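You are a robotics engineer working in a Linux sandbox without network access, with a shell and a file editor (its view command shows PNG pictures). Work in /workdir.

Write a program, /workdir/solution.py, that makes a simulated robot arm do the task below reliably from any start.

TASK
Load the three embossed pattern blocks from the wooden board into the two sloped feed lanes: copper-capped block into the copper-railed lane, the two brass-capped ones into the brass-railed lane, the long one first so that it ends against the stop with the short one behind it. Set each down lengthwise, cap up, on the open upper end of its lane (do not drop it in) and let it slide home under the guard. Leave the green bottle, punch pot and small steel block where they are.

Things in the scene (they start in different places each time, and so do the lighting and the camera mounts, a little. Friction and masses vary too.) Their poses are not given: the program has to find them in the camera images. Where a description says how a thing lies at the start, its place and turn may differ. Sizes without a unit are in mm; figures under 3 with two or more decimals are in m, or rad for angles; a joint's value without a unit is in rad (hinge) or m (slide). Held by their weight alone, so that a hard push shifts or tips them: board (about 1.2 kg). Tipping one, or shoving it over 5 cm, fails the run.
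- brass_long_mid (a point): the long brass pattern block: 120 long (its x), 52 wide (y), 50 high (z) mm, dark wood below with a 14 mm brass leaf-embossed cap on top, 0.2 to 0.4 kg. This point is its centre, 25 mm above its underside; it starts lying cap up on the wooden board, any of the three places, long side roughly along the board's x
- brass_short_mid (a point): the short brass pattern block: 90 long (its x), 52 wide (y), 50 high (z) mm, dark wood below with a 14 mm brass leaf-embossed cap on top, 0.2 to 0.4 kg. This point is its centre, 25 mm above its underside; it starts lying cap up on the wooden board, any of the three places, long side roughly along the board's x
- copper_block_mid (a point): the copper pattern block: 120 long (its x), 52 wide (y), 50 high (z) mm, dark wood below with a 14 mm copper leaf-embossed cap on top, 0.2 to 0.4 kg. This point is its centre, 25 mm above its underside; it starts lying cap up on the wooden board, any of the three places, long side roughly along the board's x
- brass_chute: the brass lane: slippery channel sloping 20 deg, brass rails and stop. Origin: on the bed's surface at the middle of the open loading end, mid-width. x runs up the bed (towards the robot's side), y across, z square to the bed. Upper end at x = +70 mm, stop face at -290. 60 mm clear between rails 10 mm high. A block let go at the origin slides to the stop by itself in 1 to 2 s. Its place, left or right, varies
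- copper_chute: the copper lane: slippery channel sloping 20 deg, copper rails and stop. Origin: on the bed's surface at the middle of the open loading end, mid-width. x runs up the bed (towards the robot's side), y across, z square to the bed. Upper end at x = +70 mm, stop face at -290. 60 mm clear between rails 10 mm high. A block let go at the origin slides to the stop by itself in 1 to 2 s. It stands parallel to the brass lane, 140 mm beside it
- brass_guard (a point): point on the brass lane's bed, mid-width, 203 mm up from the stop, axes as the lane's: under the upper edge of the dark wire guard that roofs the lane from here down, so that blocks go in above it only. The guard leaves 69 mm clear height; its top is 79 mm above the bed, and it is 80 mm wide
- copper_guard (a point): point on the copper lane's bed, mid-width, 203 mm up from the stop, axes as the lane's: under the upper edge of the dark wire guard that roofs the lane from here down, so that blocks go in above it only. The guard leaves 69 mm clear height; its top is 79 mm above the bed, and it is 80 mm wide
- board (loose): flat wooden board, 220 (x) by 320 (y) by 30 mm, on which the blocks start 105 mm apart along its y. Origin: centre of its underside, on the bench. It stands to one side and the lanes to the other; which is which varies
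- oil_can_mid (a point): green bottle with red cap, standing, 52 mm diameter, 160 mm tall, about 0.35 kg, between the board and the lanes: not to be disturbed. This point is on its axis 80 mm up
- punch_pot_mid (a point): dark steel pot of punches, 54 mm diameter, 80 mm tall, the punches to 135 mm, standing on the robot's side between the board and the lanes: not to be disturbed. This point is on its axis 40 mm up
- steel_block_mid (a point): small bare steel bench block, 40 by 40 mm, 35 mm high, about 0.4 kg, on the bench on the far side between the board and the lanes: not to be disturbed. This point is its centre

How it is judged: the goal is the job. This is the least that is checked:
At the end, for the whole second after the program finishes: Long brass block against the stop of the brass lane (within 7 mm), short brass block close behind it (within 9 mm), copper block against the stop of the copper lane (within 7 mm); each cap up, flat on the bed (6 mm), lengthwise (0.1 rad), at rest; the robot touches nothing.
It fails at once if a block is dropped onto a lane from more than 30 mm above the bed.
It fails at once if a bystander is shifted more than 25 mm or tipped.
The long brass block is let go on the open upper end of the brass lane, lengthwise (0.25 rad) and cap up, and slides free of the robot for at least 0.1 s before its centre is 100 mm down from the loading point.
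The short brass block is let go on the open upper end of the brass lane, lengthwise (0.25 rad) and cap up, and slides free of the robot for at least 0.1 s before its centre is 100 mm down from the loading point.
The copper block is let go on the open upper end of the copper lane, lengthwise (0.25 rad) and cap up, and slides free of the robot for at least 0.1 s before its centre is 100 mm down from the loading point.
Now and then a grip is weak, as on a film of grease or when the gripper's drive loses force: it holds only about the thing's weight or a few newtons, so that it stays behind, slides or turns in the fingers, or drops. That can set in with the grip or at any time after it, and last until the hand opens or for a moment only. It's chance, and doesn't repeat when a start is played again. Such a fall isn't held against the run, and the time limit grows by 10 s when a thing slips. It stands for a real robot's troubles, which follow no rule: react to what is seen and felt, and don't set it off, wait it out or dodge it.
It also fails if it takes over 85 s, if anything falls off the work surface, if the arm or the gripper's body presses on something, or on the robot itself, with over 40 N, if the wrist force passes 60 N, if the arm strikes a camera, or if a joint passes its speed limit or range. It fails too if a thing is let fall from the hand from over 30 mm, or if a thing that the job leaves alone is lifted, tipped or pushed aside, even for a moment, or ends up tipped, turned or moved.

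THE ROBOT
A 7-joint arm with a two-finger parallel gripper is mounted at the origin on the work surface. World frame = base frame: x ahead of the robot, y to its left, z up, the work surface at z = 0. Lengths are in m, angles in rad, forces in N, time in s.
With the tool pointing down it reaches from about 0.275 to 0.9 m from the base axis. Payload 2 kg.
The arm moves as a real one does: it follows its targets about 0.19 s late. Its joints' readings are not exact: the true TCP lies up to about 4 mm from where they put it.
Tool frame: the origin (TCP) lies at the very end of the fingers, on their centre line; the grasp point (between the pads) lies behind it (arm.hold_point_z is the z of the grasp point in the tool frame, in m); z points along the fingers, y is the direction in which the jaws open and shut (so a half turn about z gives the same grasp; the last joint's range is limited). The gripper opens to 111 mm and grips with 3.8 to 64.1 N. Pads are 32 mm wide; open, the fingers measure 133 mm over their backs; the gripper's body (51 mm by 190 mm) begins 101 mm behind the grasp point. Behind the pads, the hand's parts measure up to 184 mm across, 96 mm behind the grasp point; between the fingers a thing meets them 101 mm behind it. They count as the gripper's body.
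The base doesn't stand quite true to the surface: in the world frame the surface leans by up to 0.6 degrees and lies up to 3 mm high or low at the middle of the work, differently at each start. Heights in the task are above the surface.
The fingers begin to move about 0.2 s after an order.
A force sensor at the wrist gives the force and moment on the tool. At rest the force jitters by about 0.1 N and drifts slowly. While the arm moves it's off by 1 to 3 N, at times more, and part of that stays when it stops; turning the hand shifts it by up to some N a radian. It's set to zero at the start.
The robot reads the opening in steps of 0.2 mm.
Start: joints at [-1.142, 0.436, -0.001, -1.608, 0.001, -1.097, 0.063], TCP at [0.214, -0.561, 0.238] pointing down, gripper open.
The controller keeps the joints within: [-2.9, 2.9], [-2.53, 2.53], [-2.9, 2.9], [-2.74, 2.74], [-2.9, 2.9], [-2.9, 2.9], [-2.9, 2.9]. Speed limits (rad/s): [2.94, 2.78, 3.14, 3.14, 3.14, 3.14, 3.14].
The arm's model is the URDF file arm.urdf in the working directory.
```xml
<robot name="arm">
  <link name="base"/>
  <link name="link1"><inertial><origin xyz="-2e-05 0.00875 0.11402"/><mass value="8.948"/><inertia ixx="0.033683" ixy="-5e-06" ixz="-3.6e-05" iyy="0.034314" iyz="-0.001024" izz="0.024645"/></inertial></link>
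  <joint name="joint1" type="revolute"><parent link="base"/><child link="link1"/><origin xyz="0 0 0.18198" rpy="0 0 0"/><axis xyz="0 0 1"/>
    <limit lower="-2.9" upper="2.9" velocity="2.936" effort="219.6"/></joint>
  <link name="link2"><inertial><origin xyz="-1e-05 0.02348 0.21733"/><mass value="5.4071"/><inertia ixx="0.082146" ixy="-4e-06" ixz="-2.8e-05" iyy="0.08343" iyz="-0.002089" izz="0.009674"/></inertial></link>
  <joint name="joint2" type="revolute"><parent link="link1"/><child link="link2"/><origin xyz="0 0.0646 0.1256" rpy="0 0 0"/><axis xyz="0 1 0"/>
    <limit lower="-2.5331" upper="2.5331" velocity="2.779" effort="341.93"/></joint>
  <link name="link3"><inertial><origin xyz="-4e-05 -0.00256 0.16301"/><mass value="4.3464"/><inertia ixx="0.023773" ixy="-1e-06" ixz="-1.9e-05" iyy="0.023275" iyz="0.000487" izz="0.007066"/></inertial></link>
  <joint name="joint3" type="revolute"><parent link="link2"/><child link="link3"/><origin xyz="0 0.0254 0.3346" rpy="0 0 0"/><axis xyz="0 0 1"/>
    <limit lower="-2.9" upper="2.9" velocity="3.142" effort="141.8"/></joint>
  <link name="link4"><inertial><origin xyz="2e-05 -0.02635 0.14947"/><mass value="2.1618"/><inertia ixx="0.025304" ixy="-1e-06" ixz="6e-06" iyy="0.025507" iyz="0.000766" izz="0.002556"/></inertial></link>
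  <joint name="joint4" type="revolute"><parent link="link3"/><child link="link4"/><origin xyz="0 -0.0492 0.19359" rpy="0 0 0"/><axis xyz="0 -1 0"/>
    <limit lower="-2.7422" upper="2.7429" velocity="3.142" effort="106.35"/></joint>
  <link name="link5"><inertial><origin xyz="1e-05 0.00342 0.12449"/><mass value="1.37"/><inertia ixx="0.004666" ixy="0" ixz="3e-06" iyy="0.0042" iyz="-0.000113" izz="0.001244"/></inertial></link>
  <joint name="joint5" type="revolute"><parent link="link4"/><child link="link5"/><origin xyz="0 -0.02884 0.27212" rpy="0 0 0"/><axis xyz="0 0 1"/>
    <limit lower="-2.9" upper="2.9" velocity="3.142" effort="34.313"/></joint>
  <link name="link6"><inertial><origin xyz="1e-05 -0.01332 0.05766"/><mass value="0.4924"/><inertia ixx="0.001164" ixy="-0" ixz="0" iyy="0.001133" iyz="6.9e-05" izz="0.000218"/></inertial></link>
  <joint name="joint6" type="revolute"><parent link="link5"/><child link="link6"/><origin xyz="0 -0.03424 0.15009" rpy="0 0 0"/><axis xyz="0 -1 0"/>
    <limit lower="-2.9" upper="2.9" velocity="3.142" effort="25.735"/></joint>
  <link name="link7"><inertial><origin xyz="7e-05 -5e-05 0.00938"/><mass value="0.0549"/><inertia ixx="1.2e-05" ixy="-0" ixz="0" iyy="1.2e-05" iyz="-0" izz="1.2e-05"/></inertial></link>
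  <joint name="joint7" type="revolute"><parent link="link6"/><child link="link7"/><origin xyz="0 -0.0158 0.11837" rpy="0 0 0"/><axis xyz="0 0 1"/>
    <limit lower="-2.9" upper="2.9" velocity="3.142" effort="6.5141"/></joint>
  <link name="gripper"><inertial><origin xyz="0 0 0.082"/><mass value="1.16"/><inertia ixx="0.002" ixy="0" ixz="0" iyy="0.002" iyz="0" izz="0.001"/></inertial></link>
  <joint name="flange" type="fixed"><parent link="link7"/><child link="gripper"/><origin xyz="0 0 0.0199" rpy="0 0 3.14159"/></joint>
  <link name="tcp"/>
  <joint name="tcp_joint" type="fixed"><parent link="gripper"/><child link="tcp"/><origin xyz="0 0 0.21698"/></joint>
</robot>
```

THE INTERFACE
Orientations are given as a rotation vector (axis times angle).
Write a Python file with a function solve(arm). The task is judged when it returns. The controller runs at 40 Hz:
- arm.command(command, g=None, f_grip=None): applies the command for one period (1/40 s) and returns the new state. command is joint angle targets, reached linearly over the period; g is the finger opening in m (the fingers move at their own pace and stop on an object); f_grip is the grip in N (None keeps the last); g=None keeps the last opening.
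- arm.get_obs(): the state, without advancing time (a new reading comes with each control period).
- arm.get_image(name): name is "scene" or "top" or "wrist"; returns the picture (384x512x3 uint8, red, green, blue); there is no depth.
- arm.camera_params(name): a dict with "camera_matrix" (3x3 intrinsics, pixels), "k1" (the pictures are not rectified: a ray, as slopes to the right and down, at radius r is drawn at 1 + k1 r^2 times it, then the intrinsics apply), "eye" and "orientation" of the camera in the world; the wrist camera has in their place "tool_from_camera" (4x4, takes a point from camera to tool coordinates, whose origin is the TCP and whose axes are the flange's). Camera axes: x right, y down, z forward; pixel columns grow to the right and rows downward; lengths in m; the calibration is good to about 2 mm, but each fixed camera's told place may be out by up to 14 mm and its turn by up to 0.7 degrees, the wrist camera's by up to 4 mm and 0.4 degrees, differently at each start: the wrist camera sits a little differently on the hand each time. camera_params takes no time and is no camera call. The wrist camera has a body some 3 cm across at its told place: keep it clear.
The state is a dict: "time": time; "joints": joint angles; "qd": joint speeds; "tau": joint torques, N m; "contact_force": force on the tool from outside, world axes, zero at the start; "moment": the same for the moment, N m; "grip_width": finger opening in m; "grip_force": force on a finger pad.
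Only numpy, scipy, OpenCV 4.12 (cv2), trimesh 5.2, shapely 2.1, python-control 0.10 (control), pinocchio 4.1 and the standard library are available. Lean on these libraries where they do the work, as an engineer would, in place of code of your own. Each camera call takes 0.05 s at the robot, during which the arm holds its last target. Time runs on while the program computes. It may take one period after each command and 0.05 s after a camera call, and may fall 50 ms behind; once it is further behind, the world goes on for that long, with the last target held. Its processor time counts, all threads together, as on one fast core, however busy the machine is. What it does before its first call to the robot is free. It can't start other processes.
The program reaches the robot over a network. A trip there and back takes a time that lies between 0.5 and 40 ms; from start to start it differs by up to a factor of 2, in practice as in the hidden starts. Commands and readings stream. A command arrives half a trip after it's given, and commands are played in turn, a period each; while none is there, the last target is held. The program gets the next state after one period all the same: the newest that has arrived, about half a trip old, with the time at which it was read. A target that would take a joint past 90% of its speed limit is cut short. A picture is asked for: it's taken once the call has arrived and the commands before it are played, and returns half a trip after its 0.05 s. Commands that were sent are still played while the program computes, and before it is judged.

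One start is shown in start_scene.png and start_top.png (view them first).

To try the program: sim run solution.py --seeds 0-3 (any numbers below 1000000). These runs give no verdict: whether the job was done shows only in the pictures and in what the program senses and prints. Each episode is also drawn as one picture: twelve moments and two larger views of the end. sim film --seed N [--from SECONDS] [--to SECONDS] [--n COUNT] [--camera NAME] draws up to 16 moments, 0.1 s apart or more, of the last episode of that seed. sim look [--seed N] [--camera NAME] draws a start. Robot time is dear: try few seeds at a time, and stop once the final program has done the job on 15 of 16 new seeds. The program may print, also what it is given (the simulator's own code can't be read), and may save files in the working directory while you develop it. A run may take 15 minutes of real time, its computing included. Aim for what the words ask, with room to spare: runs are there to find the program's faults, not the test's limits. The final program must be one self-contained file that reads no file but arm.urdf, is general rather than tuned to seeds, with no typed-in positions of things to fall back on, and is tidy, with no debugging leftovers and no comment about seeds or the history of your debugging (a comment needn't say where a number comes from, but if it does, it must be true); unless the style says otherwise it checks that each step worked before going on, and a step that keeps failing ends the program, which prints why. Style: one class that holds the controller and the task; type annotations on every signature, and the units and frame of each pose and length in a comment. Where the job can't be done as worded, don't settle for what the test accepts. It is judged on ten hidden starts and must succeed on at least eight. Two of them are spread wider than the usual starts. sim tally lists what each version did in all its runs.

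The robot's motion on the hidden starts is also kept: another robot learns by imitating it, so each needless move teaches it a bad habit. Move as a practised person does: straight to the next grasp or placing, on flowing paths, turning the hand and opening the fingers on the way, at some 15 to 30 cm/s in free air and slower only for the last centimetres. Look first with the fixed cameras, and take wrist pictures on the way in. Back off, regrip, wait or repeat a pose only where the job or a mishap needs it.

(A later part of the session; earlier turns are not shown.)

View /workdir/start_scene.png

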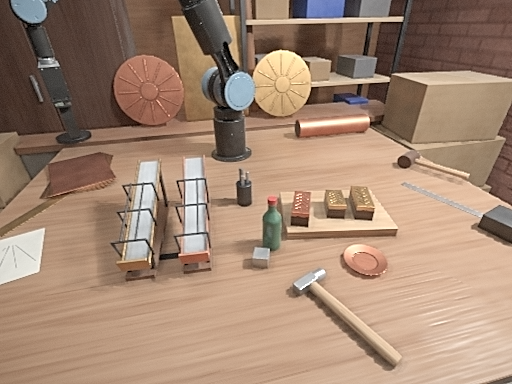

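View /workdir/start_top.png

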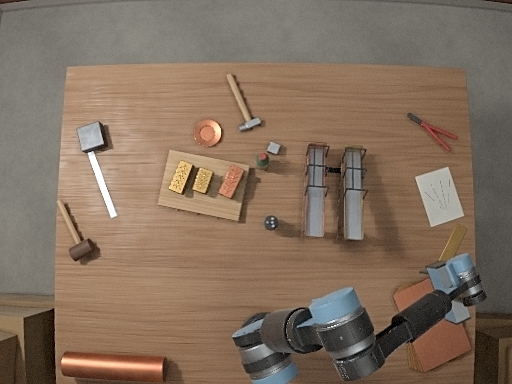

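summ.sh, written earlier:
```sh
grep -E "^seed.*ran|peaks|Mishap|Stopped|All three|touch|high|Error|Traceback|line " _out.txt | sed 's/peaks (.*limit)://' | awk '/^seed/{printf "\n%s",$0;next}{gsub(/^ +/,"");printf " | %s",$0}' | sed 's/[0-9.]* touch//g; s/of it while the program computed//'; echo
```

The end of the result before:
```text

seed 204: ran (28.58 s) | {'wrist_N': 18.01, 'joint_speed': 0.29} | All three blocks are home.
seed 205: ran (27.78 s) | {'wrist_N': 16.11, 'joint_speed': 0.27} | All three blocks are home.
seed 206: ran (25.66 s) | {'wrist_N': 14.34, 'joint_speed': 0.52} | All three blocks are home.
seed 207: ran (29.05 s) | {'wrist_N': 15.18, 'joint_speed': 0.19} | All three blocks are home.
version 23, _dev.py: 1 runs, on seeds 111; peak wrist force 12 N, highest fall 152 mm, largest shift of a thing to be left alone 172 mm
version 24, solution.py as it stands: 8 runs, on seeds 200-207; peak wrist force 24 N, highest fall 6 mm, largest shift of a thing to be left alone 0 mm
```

```bash
cd /workdir && sim run solution.py --seeds 208-211 > _out.txt 2>&1; bash summ.sh; sim run solution.py --seeds 212-215 > _out.txt 2>&1; bash summ.sh; sim tally | tail -1; ls pics | grep -E "_2(0|1)[0-9].png"
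```

```text

seed 208: ran (31.89 s) | {'wrist_N': 14.83, 'joint_speed': 0.19} | All three blocks are home.
seed 209: ran (29.99 s) | {'wrist_N': 17.51, 'joint_speed': 0.24} | All three blocks are home.
seed 210: ran (32.43 s) | {'wrist_N': 15.92, 'joint_speed': 0.23} | All three blocks are home.
seed 211: ran (30.61 s) | {'wrist_N': 14.12, 'joint_speed': 0.21} | All three blocks are home.

seed 212: ran (32.29 s) | {'wrist_N': 17.47, 'joint_speed': 0.23} | All three blocks are home.
seed 213: ran (30.82 s) | {'wrist_N': 13.7, 'joint_speed': 0.23} | All three blocks are home.
seed 214: ran (26.98 s) | {'wrist_N': 18.36, 'joint_speed': 0.23} | All three blocks are home.
seed 215: ran (27.92 s) | {'wrist_N': 14.29, 'joint_speed': 0.21} | All three blocks are home.
version 24, solution.py as it stands: 16 runs, on seeds 200-215; peak wrist force 24 N, highest fall 6 mm, largest shift of a thing to be left alone 0 mm
film_59_200.png
film_59_201.png
film_59_202.png
film_59_203.png
film_63_204.png
film_63_205.png
film_63_206.png
film_63_207.png
film_67_208.png
film_67_209.png
film_67_210.png
film_67_211.png
film_71_212.png
film_71_213.png
film_71_214.png
film_71_215.png
```

```bash
cd /workdir && python3 - <<'P'
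import cv2,glob,numpy as np
fs=sorted(glob.glob("pics/film_*_2[01][0-9].png"),key=lambda f:f[-7:])
for k in range(2):
    T=[]
    for f in fs[8*k:8*k+8]:
        im=cv2.imread(f); w=im[675:1010,:600].copy(); s=cv2.resize(im[520:650,960:1160],(400,260),interpolation=cv2.INTER_CUBIC)
        s=cv2.copyMakeBorder(s,0,75,0,0,cv2.BORDER_CONSTANT); t=np.hstack([w,s]); cv2.putText(t,f[-7:-4],(610,310),0,1,(0,255,255),2); T.append(t)
    cv2.imwrite(f"end{k}.png",np.vstack([np.hstack(T[i:i+2]) for i in range(0,8,2)]))
P
```

View /workdir/end0.png

View /workdir/end1.png

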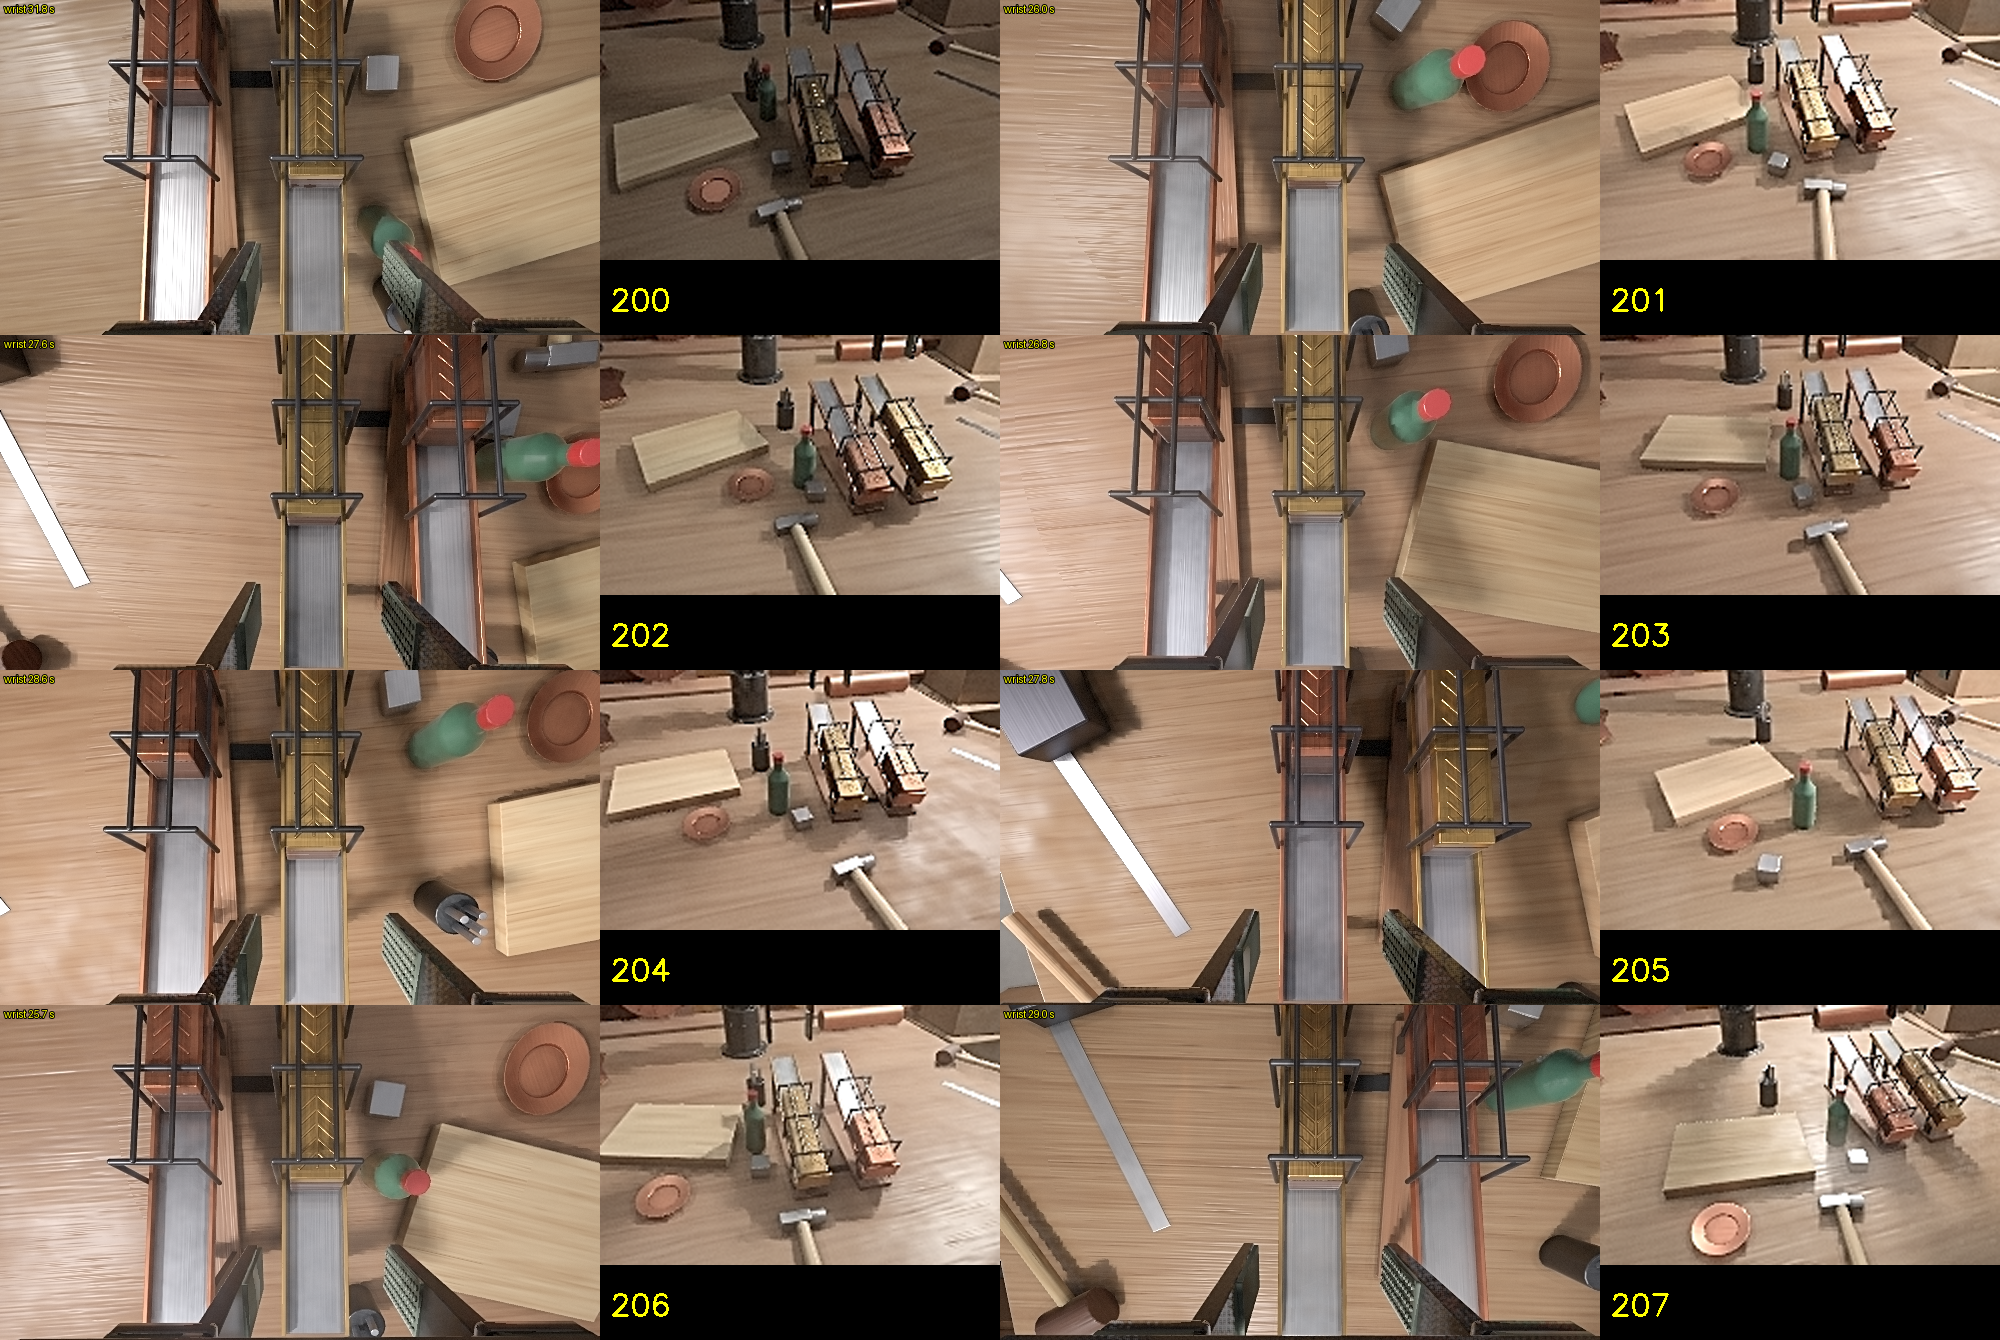

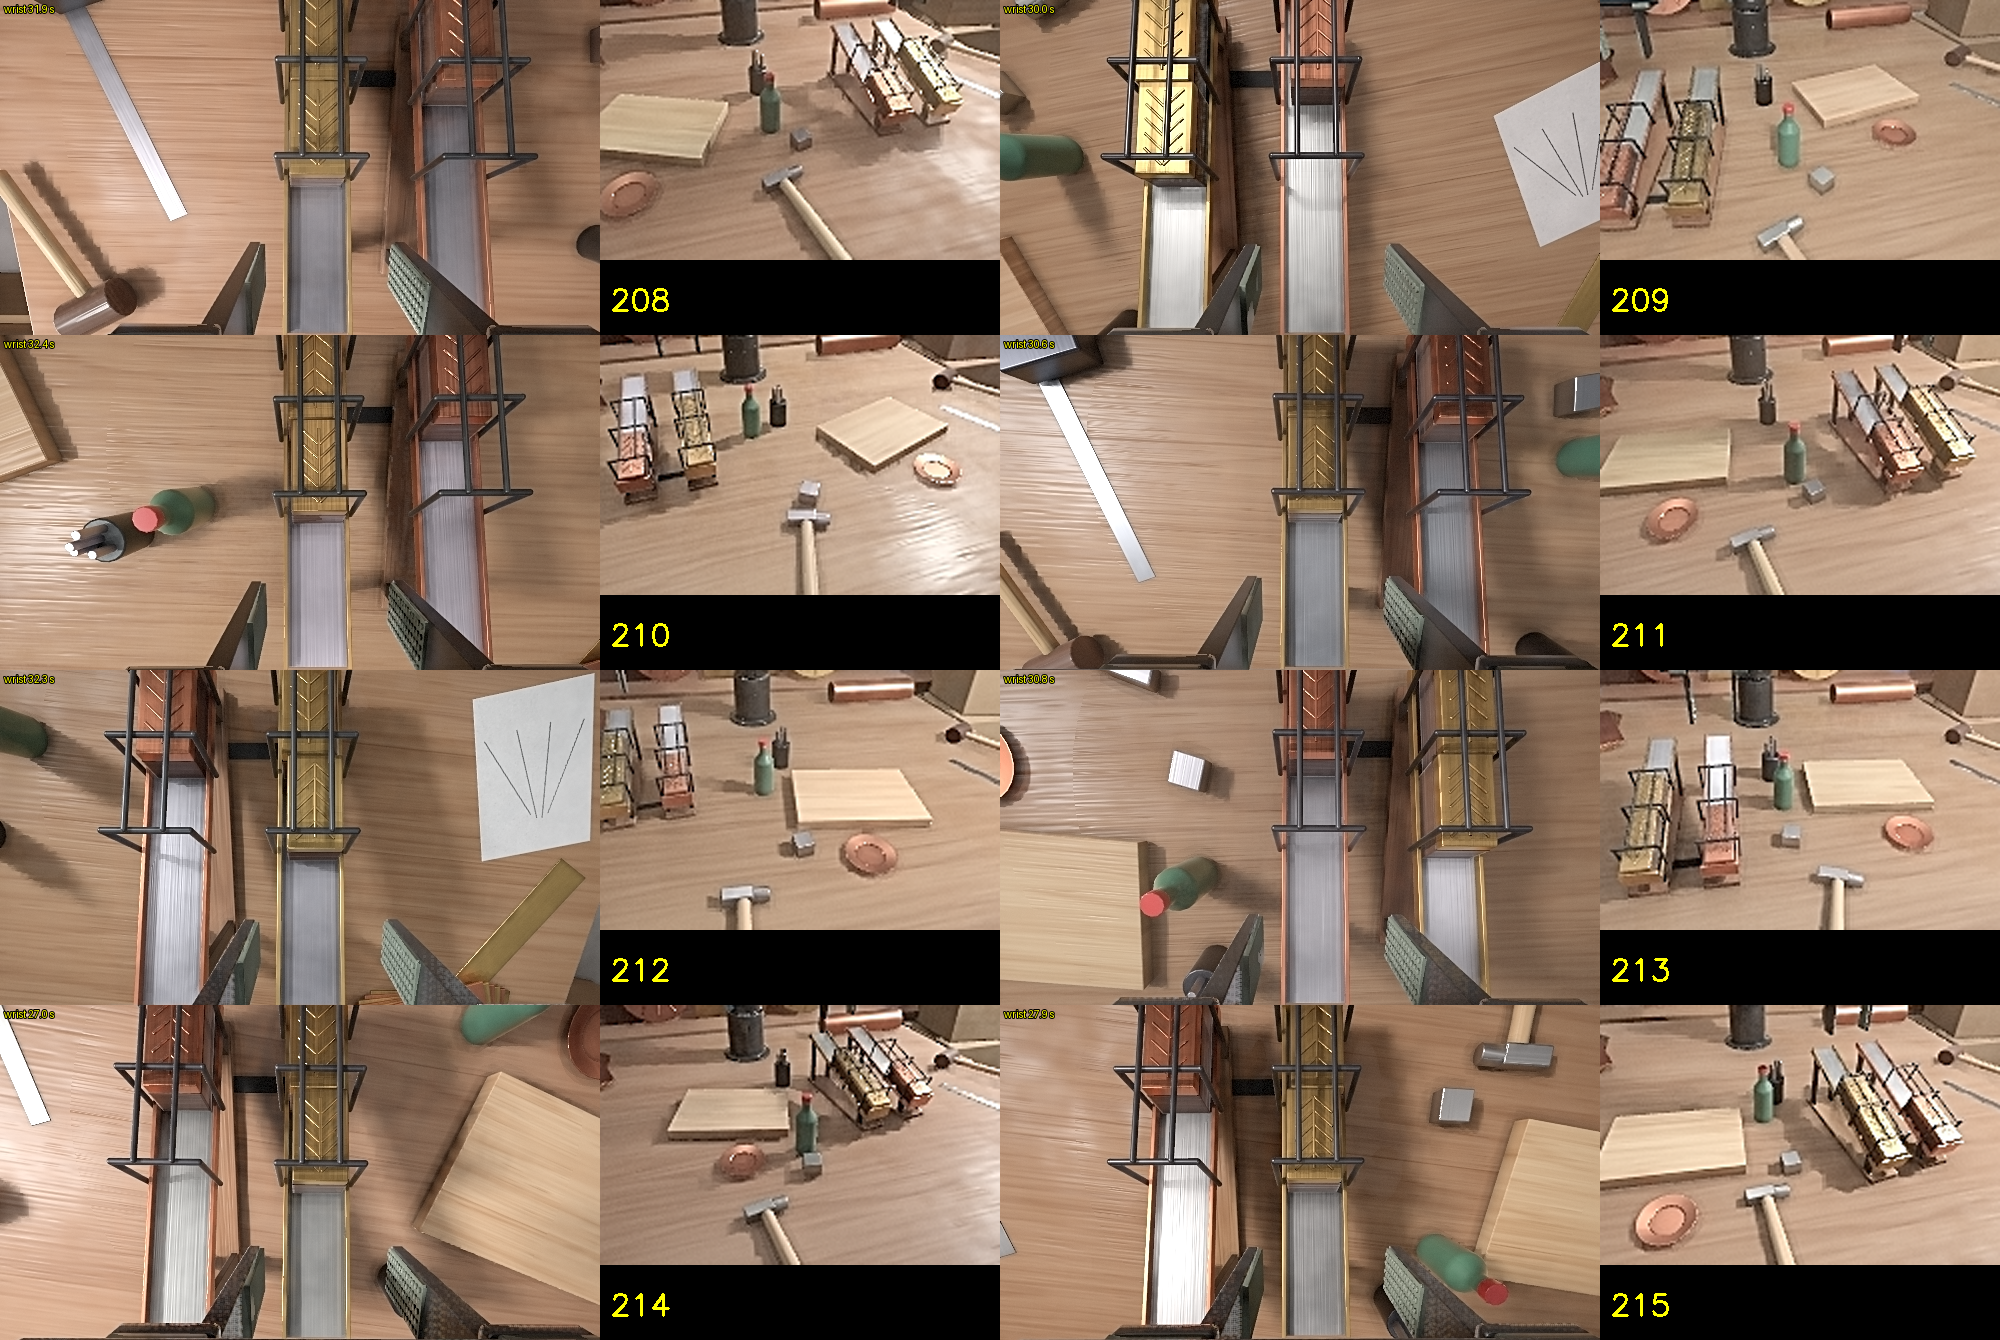

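```bash
cd /workdir && grep -nEi "seed|NOTE\(|debug|pickle|open\(|imwrite" solution.py; grep -n "print(" solution.py; wc -l solution.py; sim tally | tail -1
```

```text
968:                print(f"Mishap with the {self.current} block: {mishap}")
980:        print("All three blocks are home.")
982:        print(f"Stopped: {reason}")
982 solution.py
version 24, solution.py as it stands: 16 runs, on seeds 200-215; peak wrist force 24 N, highest fall 6 mm, largest shift of a thing to be left alone 0 mm
```

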